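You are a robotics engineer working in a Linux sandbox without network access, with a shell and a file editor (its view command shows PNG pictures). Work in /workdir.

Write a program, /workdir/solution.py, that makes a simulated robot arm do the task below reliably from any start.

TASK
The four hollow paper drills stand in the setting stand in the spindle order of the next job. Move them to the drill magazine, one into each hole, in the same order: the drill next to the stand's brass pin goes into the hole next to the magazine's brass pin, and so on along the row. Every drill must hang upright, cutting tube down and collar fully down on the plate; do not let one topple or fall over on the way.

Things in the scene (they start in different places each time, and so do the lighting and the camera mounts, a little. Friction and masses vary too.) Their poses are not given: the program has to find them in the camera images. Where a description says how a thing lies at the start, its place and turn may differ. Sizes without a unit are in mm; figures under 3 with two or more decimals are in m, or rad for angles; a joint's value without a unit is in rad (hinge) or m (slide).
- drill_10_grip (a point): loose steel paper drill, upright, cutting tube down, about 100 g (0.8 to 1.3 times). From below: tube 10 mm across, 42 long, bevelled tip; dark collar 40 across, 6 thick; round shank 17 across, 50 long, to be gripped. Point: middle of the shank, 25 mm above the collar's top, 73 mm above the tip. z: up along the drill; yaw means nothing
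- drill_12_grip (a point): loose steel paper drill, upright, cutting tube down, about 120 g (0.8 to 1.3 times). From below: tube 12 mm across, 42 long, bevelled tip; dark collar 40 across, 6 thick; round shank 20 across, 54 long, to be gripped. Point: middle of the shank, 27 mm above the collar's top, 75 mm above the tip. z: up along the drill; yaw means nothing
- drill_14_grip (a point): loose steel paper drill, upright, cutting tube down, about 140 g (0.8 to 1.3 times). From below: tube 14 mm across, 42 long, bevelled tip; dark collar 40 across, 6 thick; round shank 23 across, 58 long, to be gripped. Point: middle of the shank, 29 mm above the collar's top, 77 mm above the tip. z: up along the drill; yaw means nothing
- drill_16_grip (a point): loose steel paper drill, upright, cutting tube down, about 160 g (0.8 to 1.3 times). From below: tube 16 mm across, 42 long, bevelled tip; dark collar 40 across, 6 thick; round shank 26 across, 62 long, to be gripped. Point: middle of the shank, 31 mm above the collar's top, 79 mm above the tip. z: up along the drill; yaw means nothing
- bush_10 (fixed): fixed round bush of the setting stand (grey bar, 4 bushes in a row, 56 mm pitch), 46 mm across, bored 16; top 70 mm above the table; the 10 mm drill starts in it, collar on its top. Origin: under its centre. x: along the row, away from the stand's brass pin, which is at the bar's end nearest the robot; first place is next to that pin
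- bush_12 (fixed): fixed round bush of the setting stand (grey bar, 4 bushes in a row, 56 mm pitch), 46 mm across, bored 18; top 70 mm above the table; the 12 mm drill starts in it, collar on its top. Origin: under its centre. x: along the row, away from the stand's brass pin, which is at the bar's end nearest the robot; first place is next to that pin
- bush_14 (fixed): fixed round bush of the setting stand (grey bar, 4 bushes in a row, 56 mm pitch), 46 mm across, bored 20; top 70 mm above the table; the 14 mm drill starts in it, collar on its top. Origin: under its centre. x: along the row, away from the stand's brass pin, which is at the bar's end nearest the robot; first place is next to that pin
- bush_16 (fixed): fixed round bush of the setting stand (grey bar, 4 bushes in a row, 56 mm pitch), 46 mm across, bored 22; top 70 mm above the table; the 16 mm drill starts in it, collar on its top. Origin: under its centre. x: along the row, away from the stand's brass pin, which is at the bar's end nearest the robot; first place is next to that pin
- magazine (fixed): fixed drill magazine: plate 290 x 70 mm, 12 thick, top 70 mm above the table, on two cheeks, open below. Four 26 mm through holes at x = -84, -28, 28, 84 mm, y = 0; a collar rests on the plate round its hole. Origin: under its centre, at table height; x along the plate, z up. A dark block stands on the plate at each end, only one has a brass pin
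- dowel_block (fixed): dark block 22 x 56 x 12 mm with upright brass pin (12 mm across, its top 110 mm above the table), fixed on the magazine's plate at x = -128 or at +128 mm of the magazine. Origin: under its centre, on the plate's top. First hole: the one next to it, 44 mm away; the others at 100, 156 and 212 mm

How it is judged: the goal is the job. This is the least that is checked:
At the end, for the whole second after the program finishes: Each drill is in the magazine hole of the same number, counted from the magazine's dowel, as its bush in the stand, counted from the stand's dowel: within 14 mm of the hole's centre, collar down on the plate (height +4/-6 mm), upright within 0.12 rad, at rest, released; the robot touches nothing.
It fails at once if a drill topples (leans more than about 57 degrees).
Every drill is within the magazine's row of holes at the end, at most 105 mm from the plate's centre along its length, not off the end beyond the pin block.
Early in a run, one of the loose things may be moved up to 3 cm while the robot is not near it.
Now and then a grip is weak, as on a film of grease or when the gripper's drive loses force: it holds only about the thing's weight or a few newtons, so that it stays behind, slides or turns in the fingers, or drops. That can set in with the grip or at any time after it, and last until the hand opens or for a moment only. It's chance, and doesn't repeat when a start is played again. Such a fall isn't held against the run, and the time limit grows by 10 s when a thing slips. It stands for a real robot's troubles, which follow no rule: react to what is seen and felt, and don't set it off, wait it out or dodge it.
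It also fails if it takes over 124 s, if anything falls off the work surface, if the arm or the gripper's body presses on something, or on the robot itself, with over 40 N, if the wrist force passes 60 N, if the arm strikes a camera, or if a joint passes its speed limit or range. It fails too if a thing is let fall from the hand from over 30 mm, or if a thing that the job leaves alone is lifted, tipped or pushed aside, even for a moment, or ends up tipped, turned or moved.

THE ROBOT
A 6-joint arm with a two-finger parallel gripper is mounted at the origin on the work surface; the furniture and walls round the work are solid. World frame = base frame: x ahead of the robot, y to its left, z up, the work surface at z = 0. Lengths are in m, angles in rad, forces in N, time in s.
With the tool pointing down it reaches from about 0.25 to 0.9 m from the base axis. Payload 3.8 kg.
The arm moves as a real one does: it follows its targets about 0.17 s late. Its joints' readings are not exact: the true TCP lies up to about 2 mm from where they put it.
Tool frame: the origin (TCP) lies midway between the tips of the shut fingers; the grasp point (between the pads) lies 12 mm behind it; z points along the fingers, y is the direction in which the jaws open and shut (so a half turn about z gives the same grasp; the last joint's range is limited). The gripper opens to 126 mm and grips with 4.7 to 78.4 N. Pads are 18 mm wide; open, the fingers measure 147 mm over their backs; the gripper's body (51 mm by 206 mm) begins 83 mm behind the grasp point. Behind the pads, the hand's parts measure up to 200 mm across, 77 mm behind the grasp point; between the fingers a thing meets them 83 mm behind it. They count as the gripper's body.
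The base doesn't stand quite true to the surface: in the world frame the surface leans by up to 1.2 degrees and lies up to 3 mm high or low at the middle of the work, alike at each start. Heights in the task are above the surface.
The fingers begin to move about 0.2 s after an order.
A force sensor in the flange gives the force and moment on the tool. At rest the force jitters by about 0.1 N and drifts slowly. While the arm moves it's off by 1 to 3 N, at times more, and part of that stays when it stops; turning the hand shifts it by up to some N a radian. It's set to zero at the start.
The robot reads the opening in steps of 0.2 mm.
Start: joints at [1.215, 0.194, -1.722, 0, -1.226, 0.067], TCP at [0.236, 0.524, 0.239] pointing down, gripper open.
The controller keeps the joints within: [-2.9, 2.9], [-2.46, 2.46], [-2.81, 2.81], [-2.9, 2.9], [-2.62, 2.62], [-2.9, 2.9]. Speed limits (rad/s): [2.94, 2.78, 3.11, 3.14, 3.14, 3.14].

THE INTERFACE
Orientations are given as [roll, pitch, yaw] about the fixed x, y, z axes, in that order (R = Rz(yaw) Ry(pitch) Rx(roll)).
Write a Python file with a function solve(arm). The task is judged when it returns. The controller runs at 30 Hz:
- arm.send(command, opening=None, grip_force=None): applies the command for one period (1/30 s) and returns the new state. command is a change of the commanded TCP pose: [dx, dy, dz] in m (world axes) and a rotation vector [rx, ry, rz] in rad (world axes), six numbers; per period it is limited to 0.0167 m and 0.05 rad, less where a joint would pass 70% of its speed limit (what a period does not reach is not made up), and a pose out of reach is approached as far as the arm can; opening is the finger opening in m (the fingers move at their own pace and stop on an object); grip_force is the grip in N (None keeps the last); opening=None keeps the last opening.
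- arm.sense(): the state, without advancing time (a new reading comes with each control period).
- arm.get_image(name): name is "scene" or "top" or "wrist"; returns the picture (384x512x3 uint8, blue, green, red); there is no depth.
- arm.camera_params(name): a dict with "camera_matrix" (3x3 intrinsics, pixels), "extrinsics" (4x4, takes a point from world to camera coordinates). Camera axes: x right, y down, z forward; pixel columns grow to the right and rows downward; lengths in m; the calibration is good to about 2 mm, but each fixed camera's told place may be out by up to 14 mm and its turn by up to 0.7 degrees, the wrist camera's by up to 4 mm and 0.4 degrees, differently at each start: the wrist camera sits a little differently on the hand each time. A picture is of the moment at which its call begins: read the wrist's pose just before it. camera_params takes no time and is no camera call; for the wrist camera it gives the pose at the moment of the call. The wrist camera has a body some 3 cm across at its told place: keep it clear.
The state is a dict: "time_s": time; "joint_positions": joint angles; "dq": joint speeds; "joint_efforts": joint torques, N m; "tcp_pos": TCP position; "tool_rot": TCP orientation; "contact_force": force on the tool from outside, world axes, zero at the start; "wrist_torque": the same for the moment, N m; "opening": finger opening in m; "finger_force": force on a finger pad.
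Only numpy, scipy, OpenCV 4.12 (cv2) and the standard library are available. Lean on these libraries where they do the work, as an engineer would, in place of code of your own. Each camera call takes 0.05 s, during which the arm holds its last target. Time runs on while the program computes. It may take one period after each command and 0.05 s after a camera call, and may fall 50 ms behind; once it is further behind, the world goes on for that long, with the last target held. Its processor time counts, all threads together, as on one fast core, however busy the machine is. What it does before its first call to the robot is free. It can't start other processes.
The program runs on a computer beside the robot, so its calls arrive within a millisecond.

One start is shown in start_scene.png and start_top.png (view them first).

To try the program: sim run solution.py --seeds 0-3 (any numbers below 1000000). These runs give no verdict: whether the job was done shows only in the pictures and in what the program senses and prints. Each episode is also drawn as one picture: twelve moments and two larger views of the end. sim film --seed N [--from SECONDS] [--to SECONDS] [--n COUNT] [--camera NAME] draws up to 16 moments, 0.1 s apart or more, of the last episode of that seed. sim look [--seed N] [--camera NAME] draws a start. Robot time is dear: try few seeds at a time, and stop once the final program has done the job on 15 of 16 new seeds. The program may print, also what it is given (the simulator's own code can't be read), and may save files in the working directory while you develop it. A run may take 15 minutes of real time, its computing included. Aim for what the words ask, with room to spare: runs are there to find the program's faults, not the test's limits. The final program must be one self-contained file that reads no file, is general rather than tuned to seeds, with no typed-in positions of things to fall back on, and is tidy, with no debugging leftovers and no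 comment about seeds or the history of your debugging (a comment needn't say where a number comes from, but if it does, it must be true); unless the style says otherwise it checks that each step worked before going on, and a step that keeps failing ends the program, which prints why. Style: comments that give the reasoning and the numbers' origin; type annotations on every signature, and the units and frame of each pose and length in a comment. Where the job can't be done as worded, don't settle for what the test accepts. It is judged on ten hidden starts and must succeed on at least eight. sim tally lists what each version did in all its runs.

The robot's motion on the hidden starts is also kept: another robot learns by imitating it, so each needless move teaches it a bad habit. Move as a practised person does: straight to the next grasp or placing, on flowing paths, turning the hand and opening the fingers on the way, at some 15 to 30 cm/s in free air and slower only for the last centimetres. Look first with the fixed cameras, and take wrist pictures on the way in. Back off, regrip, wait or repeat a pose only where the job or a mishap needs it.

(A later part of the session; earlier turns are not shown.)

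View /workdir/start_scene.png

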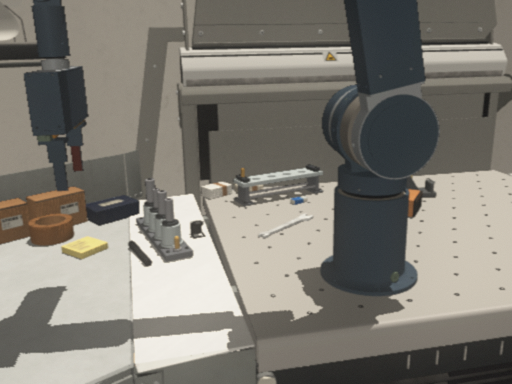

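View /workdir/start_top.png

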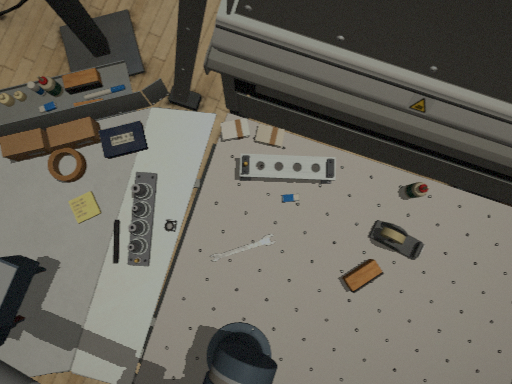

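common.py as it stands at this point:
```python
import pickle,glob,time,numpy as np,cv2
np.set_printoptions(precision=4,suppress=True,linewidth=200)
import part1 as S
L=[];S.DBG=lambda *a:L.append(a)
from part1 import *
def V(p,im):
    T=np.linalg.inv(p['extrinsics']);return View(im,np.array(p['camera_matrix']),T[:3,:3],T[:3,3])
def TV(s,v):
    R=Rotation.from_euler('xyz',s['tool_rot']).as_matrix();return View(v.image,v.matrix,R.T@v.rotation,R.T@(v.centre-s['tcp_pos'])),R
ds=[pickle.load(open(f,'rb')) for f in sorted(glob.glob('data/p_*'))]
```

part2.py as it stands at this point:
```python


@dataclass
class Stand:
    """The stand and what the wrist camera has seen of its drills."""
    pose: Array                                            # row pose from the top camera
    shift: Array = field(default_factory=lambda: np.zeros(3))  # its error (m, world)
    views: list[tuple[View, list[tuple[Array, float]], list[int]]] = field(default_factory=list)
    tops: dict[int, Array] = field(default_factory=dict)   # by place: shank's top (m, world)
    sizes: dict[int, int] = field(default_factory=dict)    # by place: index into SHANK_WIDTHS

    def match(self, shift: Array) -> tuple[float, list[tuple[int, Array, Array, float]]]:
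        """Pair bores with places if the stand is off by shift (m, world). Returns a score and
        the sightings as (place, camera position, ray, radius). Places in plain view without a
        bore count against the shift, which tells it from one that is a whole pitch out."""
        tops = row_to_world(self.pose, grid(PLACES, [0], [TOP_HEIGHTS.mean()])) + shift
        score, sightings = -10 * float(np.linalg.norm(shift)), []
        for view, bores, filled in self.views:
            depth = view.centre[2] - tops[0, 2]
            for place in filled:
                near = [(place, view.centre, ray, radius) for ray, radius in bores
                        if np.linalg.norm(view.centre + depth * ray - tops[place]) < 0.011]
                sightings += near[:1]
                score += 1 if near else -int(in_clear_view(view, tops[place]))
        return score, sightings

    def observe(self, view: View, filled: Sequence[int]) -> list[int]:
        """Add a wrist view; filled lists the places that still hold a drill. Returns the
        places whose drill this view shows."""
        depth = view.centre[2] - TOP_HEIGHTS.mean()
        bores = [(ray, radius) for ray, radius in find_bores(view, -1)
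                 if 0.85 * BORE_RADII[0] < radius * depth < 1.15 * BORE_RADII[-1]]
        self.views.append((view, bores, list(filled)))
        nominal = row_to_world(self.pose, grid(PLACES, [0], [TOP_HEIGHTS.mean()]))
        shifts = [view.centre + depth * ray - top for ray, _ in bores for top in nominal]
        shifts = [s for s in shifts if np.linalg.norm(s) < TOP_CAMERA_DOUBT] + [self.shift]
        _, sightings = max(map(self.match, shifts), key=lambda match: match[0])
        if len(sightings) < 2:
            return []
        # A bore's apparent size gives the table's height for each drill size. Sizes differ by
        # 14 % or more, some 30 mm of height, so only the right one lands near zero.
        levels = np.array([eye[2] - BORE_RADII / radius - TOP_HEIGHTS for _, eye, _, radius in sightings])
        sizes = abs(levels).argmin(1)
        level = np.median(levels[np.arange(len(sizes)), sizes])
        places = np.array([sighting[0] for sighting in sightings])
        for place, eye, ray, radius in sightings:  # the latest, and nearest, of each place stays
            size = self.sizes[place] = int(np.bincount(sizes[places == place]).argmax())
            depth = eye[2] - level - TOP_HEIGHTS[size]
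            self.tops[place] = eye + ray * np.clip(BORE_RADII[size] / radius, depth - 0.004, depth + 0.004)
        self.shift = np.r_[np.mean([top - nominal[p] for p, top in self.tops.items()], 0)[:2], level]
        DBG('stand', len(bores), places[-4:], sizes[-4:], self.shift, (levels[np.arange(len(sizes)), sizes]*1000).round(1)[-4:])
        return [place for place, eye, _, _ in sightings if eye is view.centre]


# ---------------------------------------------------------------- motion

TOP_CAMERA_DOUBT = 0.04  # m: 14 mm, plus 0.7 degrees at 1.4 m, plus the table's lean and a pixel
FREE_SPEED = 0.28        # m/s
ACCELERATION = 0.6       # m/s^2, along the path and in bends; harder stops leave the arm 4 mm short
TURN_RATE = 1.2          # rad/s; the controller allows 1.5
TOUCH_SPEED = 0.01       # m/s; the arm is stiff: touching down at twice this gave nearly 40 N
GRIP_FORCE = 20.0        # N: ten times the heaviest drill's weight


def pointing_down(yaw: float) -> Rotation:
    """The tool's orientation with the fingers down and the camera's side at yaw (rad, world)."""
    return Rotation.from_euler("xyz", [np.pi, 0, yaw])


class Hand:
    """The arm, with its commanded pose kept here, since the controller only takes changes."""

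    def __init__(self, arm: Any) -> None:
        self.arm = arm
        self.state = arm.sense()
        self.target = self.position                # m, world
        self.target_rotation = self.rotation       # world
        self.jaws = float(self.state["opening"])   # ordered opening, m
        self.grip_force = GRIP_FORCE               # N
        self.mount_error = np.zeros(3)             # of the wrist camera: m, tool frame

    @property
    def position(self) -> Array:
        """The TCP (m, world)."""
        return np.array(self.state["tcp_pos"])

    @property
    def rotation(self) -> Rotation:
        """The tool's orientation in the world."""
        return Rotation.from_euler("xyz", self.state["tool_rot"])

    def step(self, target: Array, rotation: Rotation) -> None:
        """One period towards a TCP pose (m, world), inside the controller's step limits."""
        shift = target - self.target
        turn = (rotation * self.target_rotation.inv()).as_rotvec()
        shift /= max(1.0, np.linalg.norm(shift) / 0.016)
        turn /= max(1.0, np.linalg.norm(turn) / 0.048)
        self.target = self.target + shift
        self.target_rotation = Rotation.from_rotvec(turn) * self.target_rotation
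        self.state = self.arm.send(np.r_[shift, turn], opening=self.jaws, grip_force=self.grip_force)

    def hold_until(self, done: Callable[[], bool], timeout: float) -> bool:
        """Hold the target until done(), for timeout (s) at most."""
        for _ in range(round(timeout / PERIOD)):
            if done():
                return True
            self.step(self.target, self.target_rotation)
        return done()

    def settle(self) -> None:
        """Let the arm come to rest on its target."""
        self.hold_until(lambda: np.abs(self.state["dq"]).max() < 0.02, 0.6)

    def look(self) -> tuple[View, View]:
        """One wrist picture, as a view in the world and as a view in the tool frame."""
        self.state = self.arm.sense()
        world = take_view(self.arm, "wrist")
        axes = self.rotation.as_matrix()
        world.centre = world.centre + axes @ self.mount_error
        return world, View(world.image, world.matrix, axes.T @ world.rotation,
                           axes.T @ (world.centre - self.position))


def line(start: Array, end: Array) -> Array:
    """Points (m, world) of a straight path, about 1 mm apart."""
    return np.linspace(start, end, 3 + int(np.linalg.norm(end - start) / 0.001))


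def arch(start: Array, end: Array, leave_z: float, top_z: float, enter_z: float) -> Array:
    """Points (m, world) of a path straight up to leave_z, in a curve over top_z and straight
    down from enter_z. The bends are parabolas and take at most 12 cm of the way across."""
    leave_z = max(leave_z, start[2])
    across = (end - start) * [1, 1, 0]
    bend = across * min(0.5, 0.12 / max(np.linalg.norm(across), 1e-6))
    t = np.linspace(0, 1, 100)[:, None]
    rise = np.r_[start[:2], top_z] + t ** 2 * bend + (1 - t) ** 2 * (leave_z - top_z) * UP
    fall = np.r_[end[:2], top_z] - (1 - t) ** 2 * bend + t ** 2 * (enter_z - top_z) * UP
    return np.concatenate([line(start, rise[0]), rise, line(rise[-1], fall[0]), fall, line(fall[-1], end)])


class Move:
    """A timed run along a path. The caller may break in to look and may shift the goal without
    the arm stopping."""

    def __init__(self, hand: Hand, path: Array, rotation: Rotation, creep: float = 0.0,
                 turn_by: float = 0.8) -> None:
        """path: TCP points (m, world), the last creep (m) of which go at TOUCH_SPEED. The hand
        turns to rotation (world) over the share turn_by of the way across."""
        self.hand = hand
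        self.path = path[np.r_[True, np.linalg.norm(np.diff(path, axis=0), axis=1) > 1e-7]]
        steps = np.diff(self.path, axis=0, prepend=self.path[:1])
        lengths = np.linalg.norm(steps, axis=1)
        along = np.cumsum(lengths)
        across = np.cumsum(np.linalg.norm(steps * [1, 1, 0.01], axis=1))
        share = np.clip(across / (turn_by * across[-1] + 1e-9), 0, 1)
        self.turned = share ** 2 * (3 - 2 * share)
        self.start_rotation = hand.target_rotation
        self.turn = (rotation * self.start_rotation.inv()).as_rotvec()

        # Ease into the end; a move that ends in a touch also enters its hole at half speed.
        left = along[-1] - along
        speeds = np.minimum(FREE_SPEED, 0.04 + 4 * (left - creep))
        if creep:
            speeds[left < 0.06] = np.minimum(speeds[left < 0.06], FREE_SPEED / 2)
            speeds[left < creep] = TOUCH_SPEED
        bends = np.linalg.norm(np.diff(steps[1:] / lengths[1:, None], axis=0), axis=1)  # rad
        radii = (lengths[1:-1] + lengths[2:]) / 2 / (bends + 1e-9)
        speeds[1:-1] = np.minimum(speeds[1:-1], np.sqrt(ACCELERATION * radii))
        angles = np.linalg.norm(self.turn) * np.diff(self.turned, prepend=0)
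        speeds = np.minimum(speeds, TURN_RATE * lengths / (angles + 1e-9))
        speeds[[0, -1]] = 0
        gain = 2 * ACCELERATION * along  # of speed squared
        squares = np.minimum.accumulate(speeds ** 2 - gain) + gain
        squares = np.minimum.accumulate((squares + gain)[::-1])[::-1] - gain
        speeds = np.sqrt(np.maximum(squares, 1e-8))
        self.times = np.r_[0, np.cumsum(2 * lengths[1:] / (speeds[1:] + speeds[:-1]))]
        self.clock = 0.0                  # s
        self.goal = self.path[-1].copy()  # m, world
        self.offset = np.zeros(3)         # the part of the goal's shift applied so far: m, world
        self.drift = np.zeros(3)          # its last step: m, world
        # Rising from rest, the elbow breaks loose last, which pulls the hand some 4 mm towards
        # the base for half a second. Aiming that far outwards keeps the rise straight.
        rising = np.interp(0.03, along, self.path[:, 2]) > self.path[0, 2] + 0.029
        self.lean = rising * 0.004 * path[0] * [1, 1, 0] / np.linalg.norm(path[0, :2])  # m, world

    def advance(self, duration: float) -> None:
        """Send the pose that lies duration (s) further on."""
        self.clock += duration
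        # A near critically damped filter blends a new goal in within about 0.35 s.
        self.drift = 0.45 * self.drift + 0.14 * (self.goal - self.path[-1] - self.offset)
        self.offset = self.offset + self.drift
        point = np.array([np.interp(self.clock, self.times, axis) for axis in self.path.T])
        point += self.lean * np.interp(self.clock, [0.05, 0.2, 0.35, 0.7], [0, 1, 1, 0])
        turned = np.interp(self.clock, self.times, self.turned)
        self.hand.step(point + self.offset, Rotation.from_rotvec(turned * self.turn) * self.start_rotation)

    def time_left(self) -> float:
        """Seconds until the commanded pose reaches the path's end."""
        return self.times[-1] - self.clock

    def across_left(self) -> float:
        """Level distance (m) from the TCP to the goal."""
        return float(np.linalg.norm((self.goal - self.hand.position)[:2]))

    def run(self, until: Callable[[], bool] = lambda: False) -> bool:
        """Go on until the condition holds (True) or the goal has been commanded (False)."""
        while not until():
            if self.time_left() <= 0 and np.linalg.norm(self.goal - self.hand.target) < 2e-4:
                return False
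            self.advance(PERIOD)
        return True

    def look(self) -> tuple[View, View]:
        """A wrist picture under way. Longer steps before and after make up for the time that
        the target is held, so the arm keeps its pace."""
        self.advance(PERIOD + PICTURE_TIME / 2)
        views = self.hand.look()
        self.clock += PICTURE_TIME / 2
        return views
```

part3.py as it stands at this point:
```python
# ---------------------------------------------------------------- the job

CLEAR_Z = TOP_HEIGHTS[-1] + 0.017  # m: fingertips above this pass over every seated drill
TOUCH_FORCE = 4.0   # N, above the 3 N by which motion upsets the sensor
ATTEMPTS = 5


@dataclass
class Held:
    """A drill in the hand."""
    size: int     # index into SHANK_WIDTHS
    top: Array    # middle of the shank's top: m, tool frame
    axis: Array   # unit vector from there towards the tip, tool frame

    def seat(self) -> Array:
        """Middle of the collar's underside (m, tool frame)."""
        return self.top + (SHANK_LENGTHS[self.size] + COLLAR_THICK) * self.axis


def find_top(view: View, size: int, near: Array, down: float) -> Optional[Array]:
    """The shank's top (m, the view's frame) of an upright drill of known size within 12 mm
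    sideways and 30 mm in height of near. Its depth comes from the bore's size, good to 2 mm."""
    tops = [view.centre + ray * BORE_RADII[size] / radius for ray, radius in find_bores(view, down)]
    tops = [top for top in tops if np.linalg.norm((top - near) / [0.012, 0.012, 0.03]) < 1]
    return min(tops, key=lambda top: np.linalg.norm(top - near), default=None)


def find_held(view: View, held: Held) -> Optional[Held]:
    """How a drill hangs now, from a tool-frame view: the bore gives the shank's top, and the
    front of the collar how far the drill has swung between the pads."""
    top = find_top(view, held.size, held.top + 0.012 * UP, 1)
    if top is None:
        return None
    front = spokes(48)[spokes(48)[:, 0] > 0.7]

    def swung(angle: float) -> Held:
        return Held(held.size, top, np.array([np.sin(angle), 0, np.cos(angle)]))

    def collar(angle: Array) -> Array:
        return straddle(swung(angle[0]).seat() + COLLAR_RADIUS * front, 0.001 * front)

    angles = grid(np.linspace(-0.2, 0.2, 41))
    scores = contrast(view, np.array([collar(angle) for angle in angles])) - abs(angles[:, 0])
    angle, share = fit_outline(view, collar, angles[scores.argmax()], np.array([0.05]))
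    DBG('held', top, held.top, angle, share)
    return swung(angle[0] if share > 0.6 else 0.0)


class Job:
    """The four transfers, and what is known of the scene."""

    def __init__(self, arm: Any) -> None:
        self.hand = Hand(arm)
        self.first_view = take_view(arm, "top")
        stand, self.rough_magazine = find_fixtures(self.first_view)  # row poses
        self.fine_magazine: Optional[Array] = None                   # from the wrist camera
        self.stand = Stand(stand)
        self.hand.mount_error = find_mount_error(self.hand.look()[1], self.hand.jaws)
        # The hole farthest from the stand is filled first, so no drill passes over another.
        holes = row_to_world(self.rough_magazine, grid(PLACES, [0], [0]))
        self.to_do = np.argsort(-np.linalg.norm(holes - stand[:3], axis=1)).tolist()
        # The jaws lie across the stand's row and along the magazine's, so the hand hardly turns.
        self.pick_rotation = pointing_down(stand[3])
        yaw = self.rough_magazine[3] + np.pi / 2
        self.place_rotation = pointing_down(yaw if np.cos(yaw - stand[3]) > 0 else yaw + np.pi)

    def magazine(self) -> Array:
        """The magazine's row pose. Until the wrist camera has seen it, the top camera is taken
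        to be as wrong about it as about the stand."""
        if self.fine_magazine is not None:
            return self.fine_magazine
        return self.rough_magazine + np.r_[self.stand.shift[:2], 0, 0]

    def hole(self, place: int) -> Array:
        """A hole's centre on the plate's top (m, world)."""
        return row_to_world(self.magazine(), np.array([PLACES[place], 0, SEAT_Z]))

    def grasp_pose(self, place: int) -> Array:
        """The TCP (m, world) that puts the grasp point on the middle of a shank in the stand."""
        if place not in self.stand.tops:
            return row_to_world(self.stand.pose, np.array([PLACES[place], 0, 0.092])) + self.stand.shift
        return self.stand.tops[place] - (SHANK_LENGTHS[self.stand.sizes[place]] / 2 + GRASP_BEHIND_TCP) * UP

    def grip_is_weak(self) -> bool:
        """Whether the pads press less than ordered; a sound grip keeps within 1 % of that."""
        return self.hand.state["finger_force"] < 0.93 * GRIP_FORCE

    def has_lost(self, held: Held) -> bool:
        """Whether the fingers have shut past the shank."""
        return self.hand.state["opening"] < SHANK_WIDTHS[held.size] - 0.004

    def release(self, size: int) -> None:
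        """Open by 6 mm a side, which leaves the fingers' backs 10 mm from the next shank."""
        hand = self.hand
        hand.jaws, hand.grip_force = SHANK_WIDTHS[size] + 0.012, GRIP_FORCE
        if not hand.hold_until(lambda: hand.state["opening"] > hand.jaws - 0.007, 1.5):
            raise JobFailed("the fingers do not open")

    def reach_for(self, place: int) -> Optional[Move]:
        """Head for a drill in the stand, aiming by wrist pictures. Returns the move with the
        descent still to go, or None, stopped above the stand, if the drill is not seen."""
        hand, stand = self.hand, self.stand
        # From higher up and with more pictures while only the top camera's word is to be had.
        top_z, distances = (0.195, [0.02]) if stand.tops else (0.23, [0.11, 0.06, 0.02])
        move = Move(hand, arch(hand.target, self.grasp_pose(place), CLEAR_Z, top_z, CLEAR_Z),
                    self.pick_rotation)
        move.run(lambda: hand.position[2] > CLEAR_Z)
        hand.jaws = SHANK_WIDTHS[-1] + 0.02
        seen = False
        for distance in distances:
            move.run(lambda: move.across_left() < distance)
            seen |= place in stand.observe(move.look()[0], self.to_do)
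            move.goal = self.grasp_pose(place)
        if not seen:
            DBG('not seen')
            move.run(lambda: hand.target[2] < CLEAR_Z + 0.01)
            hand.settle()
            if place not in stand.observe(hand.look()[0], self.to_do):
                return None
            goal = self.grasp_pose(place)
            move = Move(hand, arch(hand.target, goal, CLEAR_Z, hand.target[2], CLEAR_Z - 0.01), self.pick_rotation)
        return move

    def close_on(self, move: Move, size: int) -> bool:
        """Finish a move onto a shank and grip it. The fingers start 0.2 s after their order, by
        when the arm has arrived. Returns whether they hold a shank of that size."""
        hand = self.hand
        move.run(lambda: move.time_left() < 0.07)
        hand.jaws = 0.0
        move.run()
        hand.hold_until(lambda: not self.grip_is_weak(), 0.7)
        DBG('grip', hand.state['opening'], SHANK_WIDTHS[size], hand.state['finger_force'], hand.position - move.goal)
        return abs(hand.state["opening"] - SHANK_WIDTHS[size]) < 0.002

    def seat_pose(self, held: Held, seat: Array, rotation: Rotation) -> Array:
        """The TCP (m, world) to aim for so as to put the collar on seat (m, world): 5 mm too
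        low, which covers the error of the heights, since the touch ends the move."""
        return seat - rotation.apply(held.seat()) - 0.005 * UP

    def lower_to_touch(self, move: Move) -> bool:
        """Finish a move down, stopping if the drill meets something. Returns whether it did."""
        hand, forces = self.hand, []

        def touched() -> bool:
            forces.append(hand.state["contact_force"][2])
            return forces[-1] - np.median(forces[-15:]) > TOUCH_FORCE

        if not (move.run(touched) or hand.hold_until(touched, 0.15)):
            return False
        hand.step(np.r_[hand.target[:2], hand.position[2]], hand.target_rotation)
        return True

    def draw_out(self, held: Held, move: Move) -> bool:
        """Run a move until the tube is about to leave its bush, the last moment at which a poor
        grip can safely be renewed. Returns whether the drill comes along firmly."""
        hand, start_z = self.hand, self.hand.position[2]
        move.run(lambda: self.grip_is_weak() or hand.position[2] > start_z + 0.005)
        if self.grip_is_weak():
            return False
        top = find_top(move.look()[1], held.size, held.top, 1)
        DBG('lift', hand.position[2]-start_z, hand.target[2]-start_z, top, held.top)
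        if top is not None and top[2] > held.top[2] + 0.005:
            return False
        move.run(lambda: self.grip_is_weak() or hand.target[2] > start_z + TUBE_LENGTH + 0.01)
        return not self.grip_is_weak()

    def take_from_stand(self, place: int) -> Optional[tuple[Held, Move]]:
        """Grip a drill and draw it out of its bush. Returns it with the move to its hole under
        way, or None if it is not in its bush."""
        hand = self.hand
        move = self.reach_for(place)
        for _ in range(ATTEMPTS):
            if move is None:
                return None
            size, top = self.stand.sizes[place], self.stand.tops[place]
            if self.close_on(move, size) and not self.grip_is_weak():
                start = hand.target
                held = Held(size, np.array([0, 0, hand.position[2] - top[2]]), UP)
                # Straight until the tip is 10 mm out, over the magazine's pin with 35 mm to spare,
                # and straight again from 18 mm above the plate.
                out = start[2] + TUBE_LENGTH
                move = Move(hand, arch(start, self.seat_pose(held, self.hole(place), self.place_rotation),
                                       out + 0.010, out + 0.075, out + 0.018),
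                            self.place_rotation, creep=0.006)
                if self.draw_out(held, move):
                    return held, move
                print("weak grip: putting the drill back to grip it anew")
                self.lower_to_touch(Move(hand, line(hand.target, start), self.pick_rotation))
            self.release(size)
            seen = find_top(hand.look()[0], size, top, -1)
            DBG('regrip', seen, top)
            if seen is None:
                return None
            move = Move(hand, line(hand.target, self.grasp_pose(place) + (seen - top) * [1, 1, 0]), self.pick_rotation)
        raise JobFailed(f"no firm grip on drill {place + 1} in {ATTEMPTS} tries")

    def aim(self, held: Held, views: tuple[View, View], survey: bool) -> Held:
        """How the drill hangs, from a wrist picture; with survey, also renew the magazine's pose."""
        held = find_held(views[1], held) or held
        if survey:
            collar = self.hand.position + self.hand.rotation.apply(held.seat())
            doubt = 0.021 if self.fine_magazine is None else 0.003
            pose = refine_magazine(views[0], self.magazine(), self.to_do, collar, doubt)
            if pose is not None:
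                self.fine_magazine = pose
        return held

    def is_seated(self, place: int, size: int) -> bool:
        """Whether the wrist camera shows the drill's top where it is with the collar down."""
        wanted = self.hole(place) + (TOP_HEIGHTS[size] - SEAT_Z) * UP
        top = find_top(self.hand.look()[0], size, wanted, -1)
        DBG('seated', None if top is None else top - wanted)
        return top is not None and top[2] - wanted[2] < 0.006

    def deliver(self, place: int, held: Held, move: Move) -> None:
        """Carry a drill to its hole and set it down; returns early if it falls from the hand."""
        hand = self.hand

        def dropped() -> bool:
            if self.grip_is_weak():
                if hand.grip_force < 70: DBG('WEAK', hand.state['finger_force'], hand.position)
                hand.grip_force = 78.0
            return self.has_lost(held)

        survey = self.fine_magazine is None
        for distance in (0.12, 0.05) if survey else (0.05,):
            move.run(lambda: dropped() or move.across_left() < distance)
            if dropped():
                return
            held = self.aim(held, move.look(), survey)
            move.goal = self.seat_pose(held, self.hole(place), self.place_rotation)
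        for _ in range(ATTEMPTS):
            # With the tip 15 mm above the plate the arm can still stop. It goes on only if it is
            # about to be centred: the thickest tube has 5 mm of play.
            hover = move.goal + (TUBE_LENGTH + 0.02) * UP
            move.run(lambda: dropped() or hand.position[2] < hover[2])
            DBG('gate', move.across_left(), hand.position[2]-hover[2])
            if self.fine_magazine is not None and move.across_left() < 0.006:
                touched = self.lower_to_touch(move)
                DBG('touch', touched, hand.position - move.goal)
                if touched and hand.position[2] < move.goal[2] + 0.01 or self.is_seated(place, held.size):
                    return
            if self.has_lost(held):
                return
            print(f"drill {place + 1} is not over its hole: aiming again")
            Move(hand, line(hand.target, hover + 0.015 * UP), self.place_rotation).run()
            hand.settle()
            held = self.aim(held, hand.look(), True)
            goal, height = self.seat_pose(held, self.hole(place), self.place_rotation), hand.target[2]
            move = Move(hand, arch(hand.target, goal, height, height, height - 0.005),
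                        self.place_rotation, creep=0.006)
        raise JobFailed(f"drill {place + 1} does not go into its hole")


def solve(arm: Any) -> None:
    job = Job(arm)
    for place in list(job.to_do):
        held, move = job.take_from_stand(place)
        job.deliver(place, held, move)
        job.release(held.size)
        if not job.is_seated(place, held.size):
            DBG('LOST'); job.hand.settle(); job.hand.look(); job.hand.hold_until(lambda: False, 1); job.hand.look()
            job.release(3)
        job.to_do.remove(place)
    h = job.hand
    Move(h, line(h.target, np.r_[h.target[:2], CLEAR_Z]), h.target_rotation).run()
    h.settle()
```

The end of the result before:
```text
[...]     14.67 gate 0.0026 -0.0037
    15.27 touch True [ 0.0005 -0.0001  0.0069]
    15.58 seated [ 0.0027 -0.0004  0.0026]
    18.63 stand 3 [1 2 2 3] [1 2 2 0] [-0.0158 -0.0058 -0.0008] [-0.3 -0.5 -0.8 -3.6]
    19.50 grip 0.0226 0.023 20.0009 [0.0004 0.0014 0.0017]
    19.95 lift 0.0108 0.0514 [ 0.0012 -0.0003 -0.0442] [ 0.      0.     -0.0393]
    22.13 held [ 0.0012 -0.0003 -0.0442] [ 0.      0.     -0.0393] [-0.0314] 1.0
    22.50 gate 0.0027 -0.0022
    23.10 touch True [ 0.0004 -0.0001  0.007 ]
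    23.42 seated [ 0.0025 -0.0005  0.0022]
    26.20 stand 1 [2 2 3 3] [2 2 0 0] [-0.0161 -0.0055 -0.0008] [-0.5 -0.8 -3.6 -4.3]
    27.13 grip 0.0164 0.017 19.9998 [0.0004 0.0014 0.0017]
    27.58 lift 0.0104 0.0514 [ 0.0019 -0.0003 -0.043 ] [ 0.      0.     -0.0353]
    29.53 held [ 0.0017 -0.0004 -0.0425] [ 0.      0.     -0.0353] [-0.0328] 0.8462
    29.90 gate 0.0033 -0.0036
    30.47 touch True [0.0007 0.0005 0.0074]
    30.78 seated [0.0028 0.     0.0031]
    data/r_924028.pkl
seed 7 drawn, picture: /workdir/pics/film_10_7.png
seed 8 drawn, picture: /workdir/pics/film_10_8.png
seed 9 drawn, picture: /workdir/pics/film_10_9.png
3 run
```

```bash
cd /workdir; python3 - <<'E'
s=open('part2.py').read()
a=s.index("        # A bore's apparent size");b=s.index("        return [place for place, eye")
s=s[:a]+'''        places, eyes, rays, radii = map(np.array, zip(*sightings))
        # Bore sizes differ by 14 % or more, so at its known height only the right one fits.
        misfits = np.log(radii[:, None] * (eyes[:, 2:] - TOP_HEIGHTS) / BORE_RADII) ** 2
        self.sizes = {place: int(misfits[places == place].sum(0).argmin()) for place in places.tolist()}
        heights = TOP_HEIGHTS[[self.sizes[place] for place in places]]

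        def seen_at(level: float) -> Array:
            return eyes + rays * (eyes[:, 2] - heights - level)[:, None]

        def misses(params: Array) -> Array:
            """Over the row pose and each drill's play in its bush (m, world): parallax and pitch
            give the table's height, which base lean and offset keep to some 5 mm."""
            row = row_to_world(params[:4], grid(PLACES, [0], [0]))[:, :2] + params[4:].reshape(4, 2)
            return np.r_[(seen_at(params[2])[:, :2] - row[places]).ravel() / 0.0007,
                         params[4:] / 0.001, params[2] / 0.005, (params[3] - self.pose[3]) / 0.03]

        pose = least_squares(misses, np.r_[self.pose, np.zeros(8)], method="lm").x[:4]
        self.shift = pose[:3] - self.pose[:3]
        self.tops = dict(zip(places.tolist(), seen_at(pose[2])))  # the latest, nearest sightings stay
        DBG('stand', len(bores), places[-4:], self.sizes, self.shift)
'''+s[b:]
open('part2.py','w').write(s)
E
cat part1.py part2.py part3.py > whole.py; sed -i 's/part1/whole/' common.py
cat > t4.py <<'E'
from common import *
Q=[];I=[]
for f in sorted(glob.glob('data/r_*')):
    d=pickle.load(open(f,'rb'));print(f);Q+=[l[2] for l in d['log'][::10]]
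    st,mg=find_fixtures(V(*d['img'][0][2:]));stand=Stand(st)
    e=find_mount_error(TV(d['img'][1][1],V(*d['img'][1][2:]))[0],.126)
    todo=np.argsort(-np.linalg.norm(row_to_world(mg, grid(PLACES, [0], [0])) - st[:3], axis=1)).tolist()
    lv=[];tr=[];an=[]
    for g in d['dbg']:
        n,s,p,im=min(d['img'],key=lambda x:abs(x[1]['time_s']+.05-g[0]));v=V(p,im);v.centre=v.centre+TV(s,v)[1]@e
        if g[1]=='stand' and todo: stand.observe(v,todo);lv.append(stand.shift[2]);size=stand.sizes.get(todo[0])
        if g[1]=='grip': z=min(d['log'],key=lambda x:abs(x[2]['time_s']-g[0]))[2]['tcp_pos'][2];first=True
        if g[1] in('held','seated'):
            h=find_held(TV(s,v)[0],Held(size,np.array([0,0,-.04]),UP))
            if h: 
                an.append((g[1][0],round(h.axis[0],3)))
                if first: tr.append(z-h.top[2]-TOP_HEIGHTS[size]);first=False
                if g[1]=='seated' and len(an)>6:
                    t=TV(s,v)[0];big=cv2.convertScaleAbs(cv2.resize(im,None,fx=5,fy=5,interpolation=cv2.INTER_CUBIC),alpha=1.4)
                    for r,dz in((BORE_RADII[size],0),(SHANK_WIDTHS[size]/2,0),(SHANK_WIDTHS[size]/2,SHANK_LENGTHS[size]),(.02,SHANK_LENGTHS[size]),(.02,SHANK_LENGTHS[size]+.006)):
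                        cv2.polylines(big,[np.int32((t.project(h.top+dz*UP+r*spokes(48))+.5)*5)],True,(0,255,0))
                    I.append(big[850:1500,900:1450])
        if g[1]=='touch': todo=todo[1:]
    print((np.array(lv)*1e3).round(1),(np.array(tr)*1e3).round(1),[(a,float(b)) for a,b in an])
cv2.imwrite('m.png',np.hstack(I[-3:]))
q=np.array([s['joint_positions'] for s in Q]);P=np.array([s['tcp_pos'] for s in Q]);R=Rotation.from_euler('xyz',[s['tool_rot'] for s in Q])
a=q[:,1];b=a-q[:,2];c=b-q[:,4];o=0*a
A=np.vstack([np.c_[o,o+1,np.sin(a),np.cos(a),np.sin(b),np.cos(b),np.sin(c)],np.c_[o+1,o,np.cos(a),-np.sin(a),np.cos(b),-np.sin(b),np.cos(c)]]);y=np.r_[np.hypot(*P[:,:2].T),P[:,2]]
x=np.linalg.lstsq(A,y)[0];print(x,abs(A@x-y).max(),q.min(0),q.max(0))
for s4 in(1,-1):
  for s6 in (1,-1):
    M=Rotation.from_euler('ZY',np.c_[q[:,0],b])*Rotation.from_euler('ZYZ',np.c_[s4*q[:,3],-q[:,4],s6*q[:,5]]);r=(M.inv()*R);print(s4,s6,r.mean().as_rotvec(),(r*r.mean().inv()).magnitude().max())
E
python3 t4.py
```

View /workdir/m.png

```text
data/r_205029.pkl
[0.  0.6 2.8 2.4 2.4 2.3 2.4 2.4 2.4 2.4] [2.4 4.1 5.  6.3] [('h', -0.039), ('h', -0.038), ('s', -0.038), ('h', -0.038), ('s', -0.032), ('h', -0.039), ('s', -0.037), ('h', -0.035), ('s', -0.035)]
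data/r_374258.pkl
[ 0.   0.   0.8  0.8  1.   0.5 -0.1] [ 3.1  1.4  0.5 -1. ] [('h', -0.039), ('h', -0.022), ('h', -0.039), ('h', -0.04), ('h', -0.038), ('h', -0.036), ('h', -0.017), ('h', -0.037), ('h', -0.037), ('h', -0.038), ('h', -0.036), ('h', -0.009), ('h', -0.031), ('h', -0.032), ('h', -0.032), ('h', -0.036), ('h', -0.024)]
data/r_674610.pkl
[0.  0.6 0.5 0.6 0.5 0.5 0.6] [ 2.1  2.5 -0.7  5.2] [('h', -0.044), ('h', -0.043), ('s', -0.038), ('h', -0.038), ('s', -0.036), ('h', -0.047), ('s', -0.037), ('h', -0.042), ('s', -0.036)]
data/r_708669.pkl
[ 0.  -0.1  0.1  0.3 -0.2 -0.4 -0.8 -1.1] [ 1.2 -0.  -1.5 -2.6] [('h', -0.034), ('h', -0.033), ('s', -0.031), ('h', -0.035), ('s', -0.033), ('h', -0.033), ('s', -0.032), ('h', -0.037), ('s', -0.033)]
data/r_728223.pkl
[0.  0.9 3.4 4.5 4.5 3.8 3. ] [4.7 3.  2.3 1. ] [('h', -0.039), ('h', -0.038), ('s', -0.036), ('h', -0.036), ('s', -0.035), ('h', -0.037), ('s', -0.039), ('h', -0.037), ('s', -0.035)]
data/r_924028.pkl
[0.  1.1 3.5 5.3 6.  5.7 5.3] [7.  5.4 4.  2.8] [('h', -0.035), ('h', -0.034), ('s', -0.033), ('h', -0.033), ('s', -0.034), ('h', -0.031), ('s', -0.031), ('h', -0.033), ('s', -0.036)]
[ 0.3101  0.0014  0.4587  0.0003  0.5153 -0.0006  0.3479] 0.00016459079377723063 [-0.5158 -0.1535 -2.1652 -0.0031 -1.2257 -0.6062] [ 1.2153  0.5944 -1.4552  0.0018 -0.8845  1.1245]
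1 1 [0.     0.     3.1416] 9.897413934317514e-16
1 -1 [ 0.     -0.     -2.7277] 1.8349992822143648
-1 1 [-0.0002 -0.001   3.1412] 0.005518490616929726
-1 -1 [ 0.      0.0011 -2.7281] 1.8355237516202583
```

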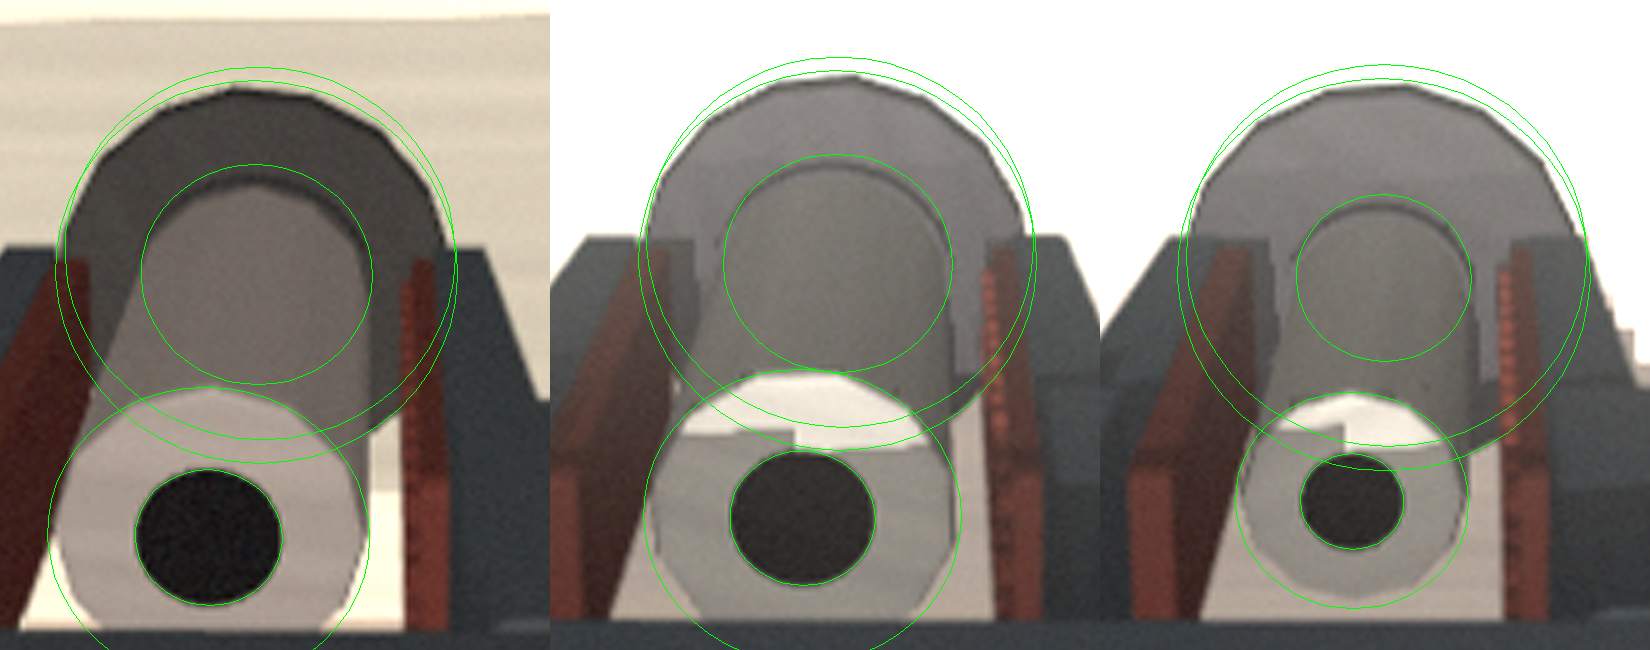

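```bash
cd /workdir; python3 - <<'E'
s=open('part3.py').read()
s=s.replace("""        return straddle(swung(angle[0]).seat() + COLLAR_RADIUS * front, 0.001 * front)""","""        # Pictures of seated drills put the collar's upper rim 0.8 mm inside its radius.
        middle = top + SHANK_LENGTHS[held.size] * swung(angle[0]).axis
        return straddle(middle + (COLLAR_RADIUS - 0.0008) * front, 0.001 * front)""")
a=s.index("        def dropped()");b=s.index("        survey = self.fine")
s=s[:a-1]+s[b:]
s=s.replace("dropped()","self.has_lost(held)")
open('part3.py','w').write(s)
E
cat part1.py part2.py part3.py dbg.py > dev.py; sim run dev.py --seeds 10-15 > out.txt; grep -E "seed.*ran|peaks|ff |weak|LOST|seated|gate|touch|again|not seen|Error|pkl" out.txt | awk '/gate|touch/{printf "%s",$0;next}1'
```

```text
seed 10: ran (28.98 s)
  peaks (forces smoothed over 0.04 s; joint_speed as a share of its limit): {'wrist_N': 16.66, 'joint_speed': 0.38}
    6.03 gate 0.0008 -0.0002    6.87 touch True [0.0007 0.0001 0.005 ]    7.18 seated [ 0.0006 -0.0002 -0.0001]
    13.00 gate 0.0014 -0.0015    13.77 touch True [ 0.0009 -0.0001  0.0056]    14.08 seated [ 0.0006 -0.0004  0.0007]
    19.57 gate 0.0022 -0.0041    20.23 touch True [0.0009 0.0001 0.0063]    20.55 seated [ 0.0008 -0.0004  0.001 ]
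    25.77 gate 0.0029 -0.0039    26.43 touch True [0.001  0.0007 0.0063]    26.75 seated [0.0008 0.0004 0.0014]
    data/r_908316.pkl
seed 11: ran (4.75 s, 0.05 s of it while the program computed)
  peaks (forces smoothed over 0.04 s; joint_speed as a share of its limit): {'wrist_N': 8.63, 'joint_speed': 0.31}
    TypeError: cannot unpack non-iterable NoneType object
    data/r_975530.pkl
seed 12: ran (31.08 s, 0.05 s of it while the program computed)
  peaks (forces smoothed over 0.04 s; joint_speed as a share of its limit): {'wrist_N': 21.71, 'joint_speed': 0.31}
    weak grip: putting the drill back to grip it anew
    7.40 gate 0.0036 -0.0029    8.13 touch True [0.0009 0.0001 0.0058]    8.45 seated [0.0009 0.     0.0012]
    14.70 gate 0.0026 -0.0021    15.43 touch True [0.001  0.0003 0.006 ]    15.75 seated [0.001  0.0001 0.0013]
    21.47 gate 0.0009 -0.0014    22.20 touch True [ 0.0008 -0.0001  0.0061]    22.52 seated [ 0.0009 -0.0002  0.0011]
    27.87 gate 0.0021 -0.0046    28.53 touch True [0.0009 0.0007 0.0061]    28.85 seated [0.0013 0.0005 0.0018]
    data/r_532119.pkl
      ff 3.27 20.0->7.7 op 19.8 z 0.095
      ff 3.30 7.7->5.8 op 19.8 z 0.095
seed 13: ran (31.35 s)
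  peaks (forces smoothed over 0.04 s; joint_speed as a share of its limit): {'wrist_N': 18.6, 'joint_speed': 0.26}
    6.33 gate 0.0008 -0.0002    7.10 touch True [ 0.0005 -0.0003  0.0056]    7.42 seated [ 0.0002 -0.0004  0.0006]
    13.90 gate 0.0015 -0.0016    14.63 touch True [ 0.0008 -0.0001  0.0059]    14.95 seated [ 0.0008 -0.0003  0.0015]
    21.17 gate 0.0012 -0.0018    21.87 touch True [ 0.0008 -0.0001  0.0062]    22.18 seated [ 0.0006 -0.0001  0.0017]
    28.07 gate 0.0021 -0.0022    28.80 touch True [0.001  0.0002 0.0058]    29.12 seated [0.0006 0.0001 0.0008]
    data/r_065589.pkl
seed 14: ran (30.17 s)
  peaks (forces smoothed over 0.04 s; joint_speed as a share of its limit): {'wrist_N': 23.17, 'joint_speed': 0.2}
    6.23 gate 0.0018 -0.0032    6.87 touch True [0.0005 0.0005 0.0066]    7.18 seated [0.0004 0.0006 0.0018]
    weak grip: putting the drill back to grip it anew
    14.48 gate 0.0028 -0.001    15.18 touch True [0.0008 0.0004 0.0063]    15.50 seated [0.0005 0.0006 0.0013]
    20.92 gate 0.0023 -0.0019    21.65 touch True [0.001  0.0005 0.0059]    21.97 seated [0.0011 0.0006 0.0011]
    26.92 gate 0.002 -0.0015    27.62 touch True [0.001  0.001  0.0061]    27.93 seated [0.001  0.0012 0.0012]
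    data/r_511236.pkl
      ff 5.37 20.0->16.3 op 19.6 z 0.211
      ff 5.40 16.3->11.5 op 19.6 z 0.211
      ff 5.43 11.5->10.6 op 19.6 z 0.211
      ff 10.83 20.0->9.0 op 16.6 z 0.089
      ff 10.87 9.0->6.1 op 16.9 z 0.089
      ff 10.90 6.1->5.6 op 16.9 z 0.090
seed 15: ran (19.87 s)
  peaks (forces smoothed over 0.04 s; joint_speed as a share of its limit): {'wrist_N': 39.16, 'joint_speed': 0.31}
    2.25 not seen
    6.88 gate 0.0023 -0.0036    7.38 touch True [0.0004 0.0003 0.0091]    7.70 seated [0.0004 0.0002 0.0043]
    14.08 gate 0.0014 -0.0007    14.62 touch True [0.0003 0.0001 0.0091]    14.93 seated [ 0.0009 -0.0002  0.0045]
    TypeError: cannot unpack non-iterable NoneType object
    data/r_198598.pkl
```

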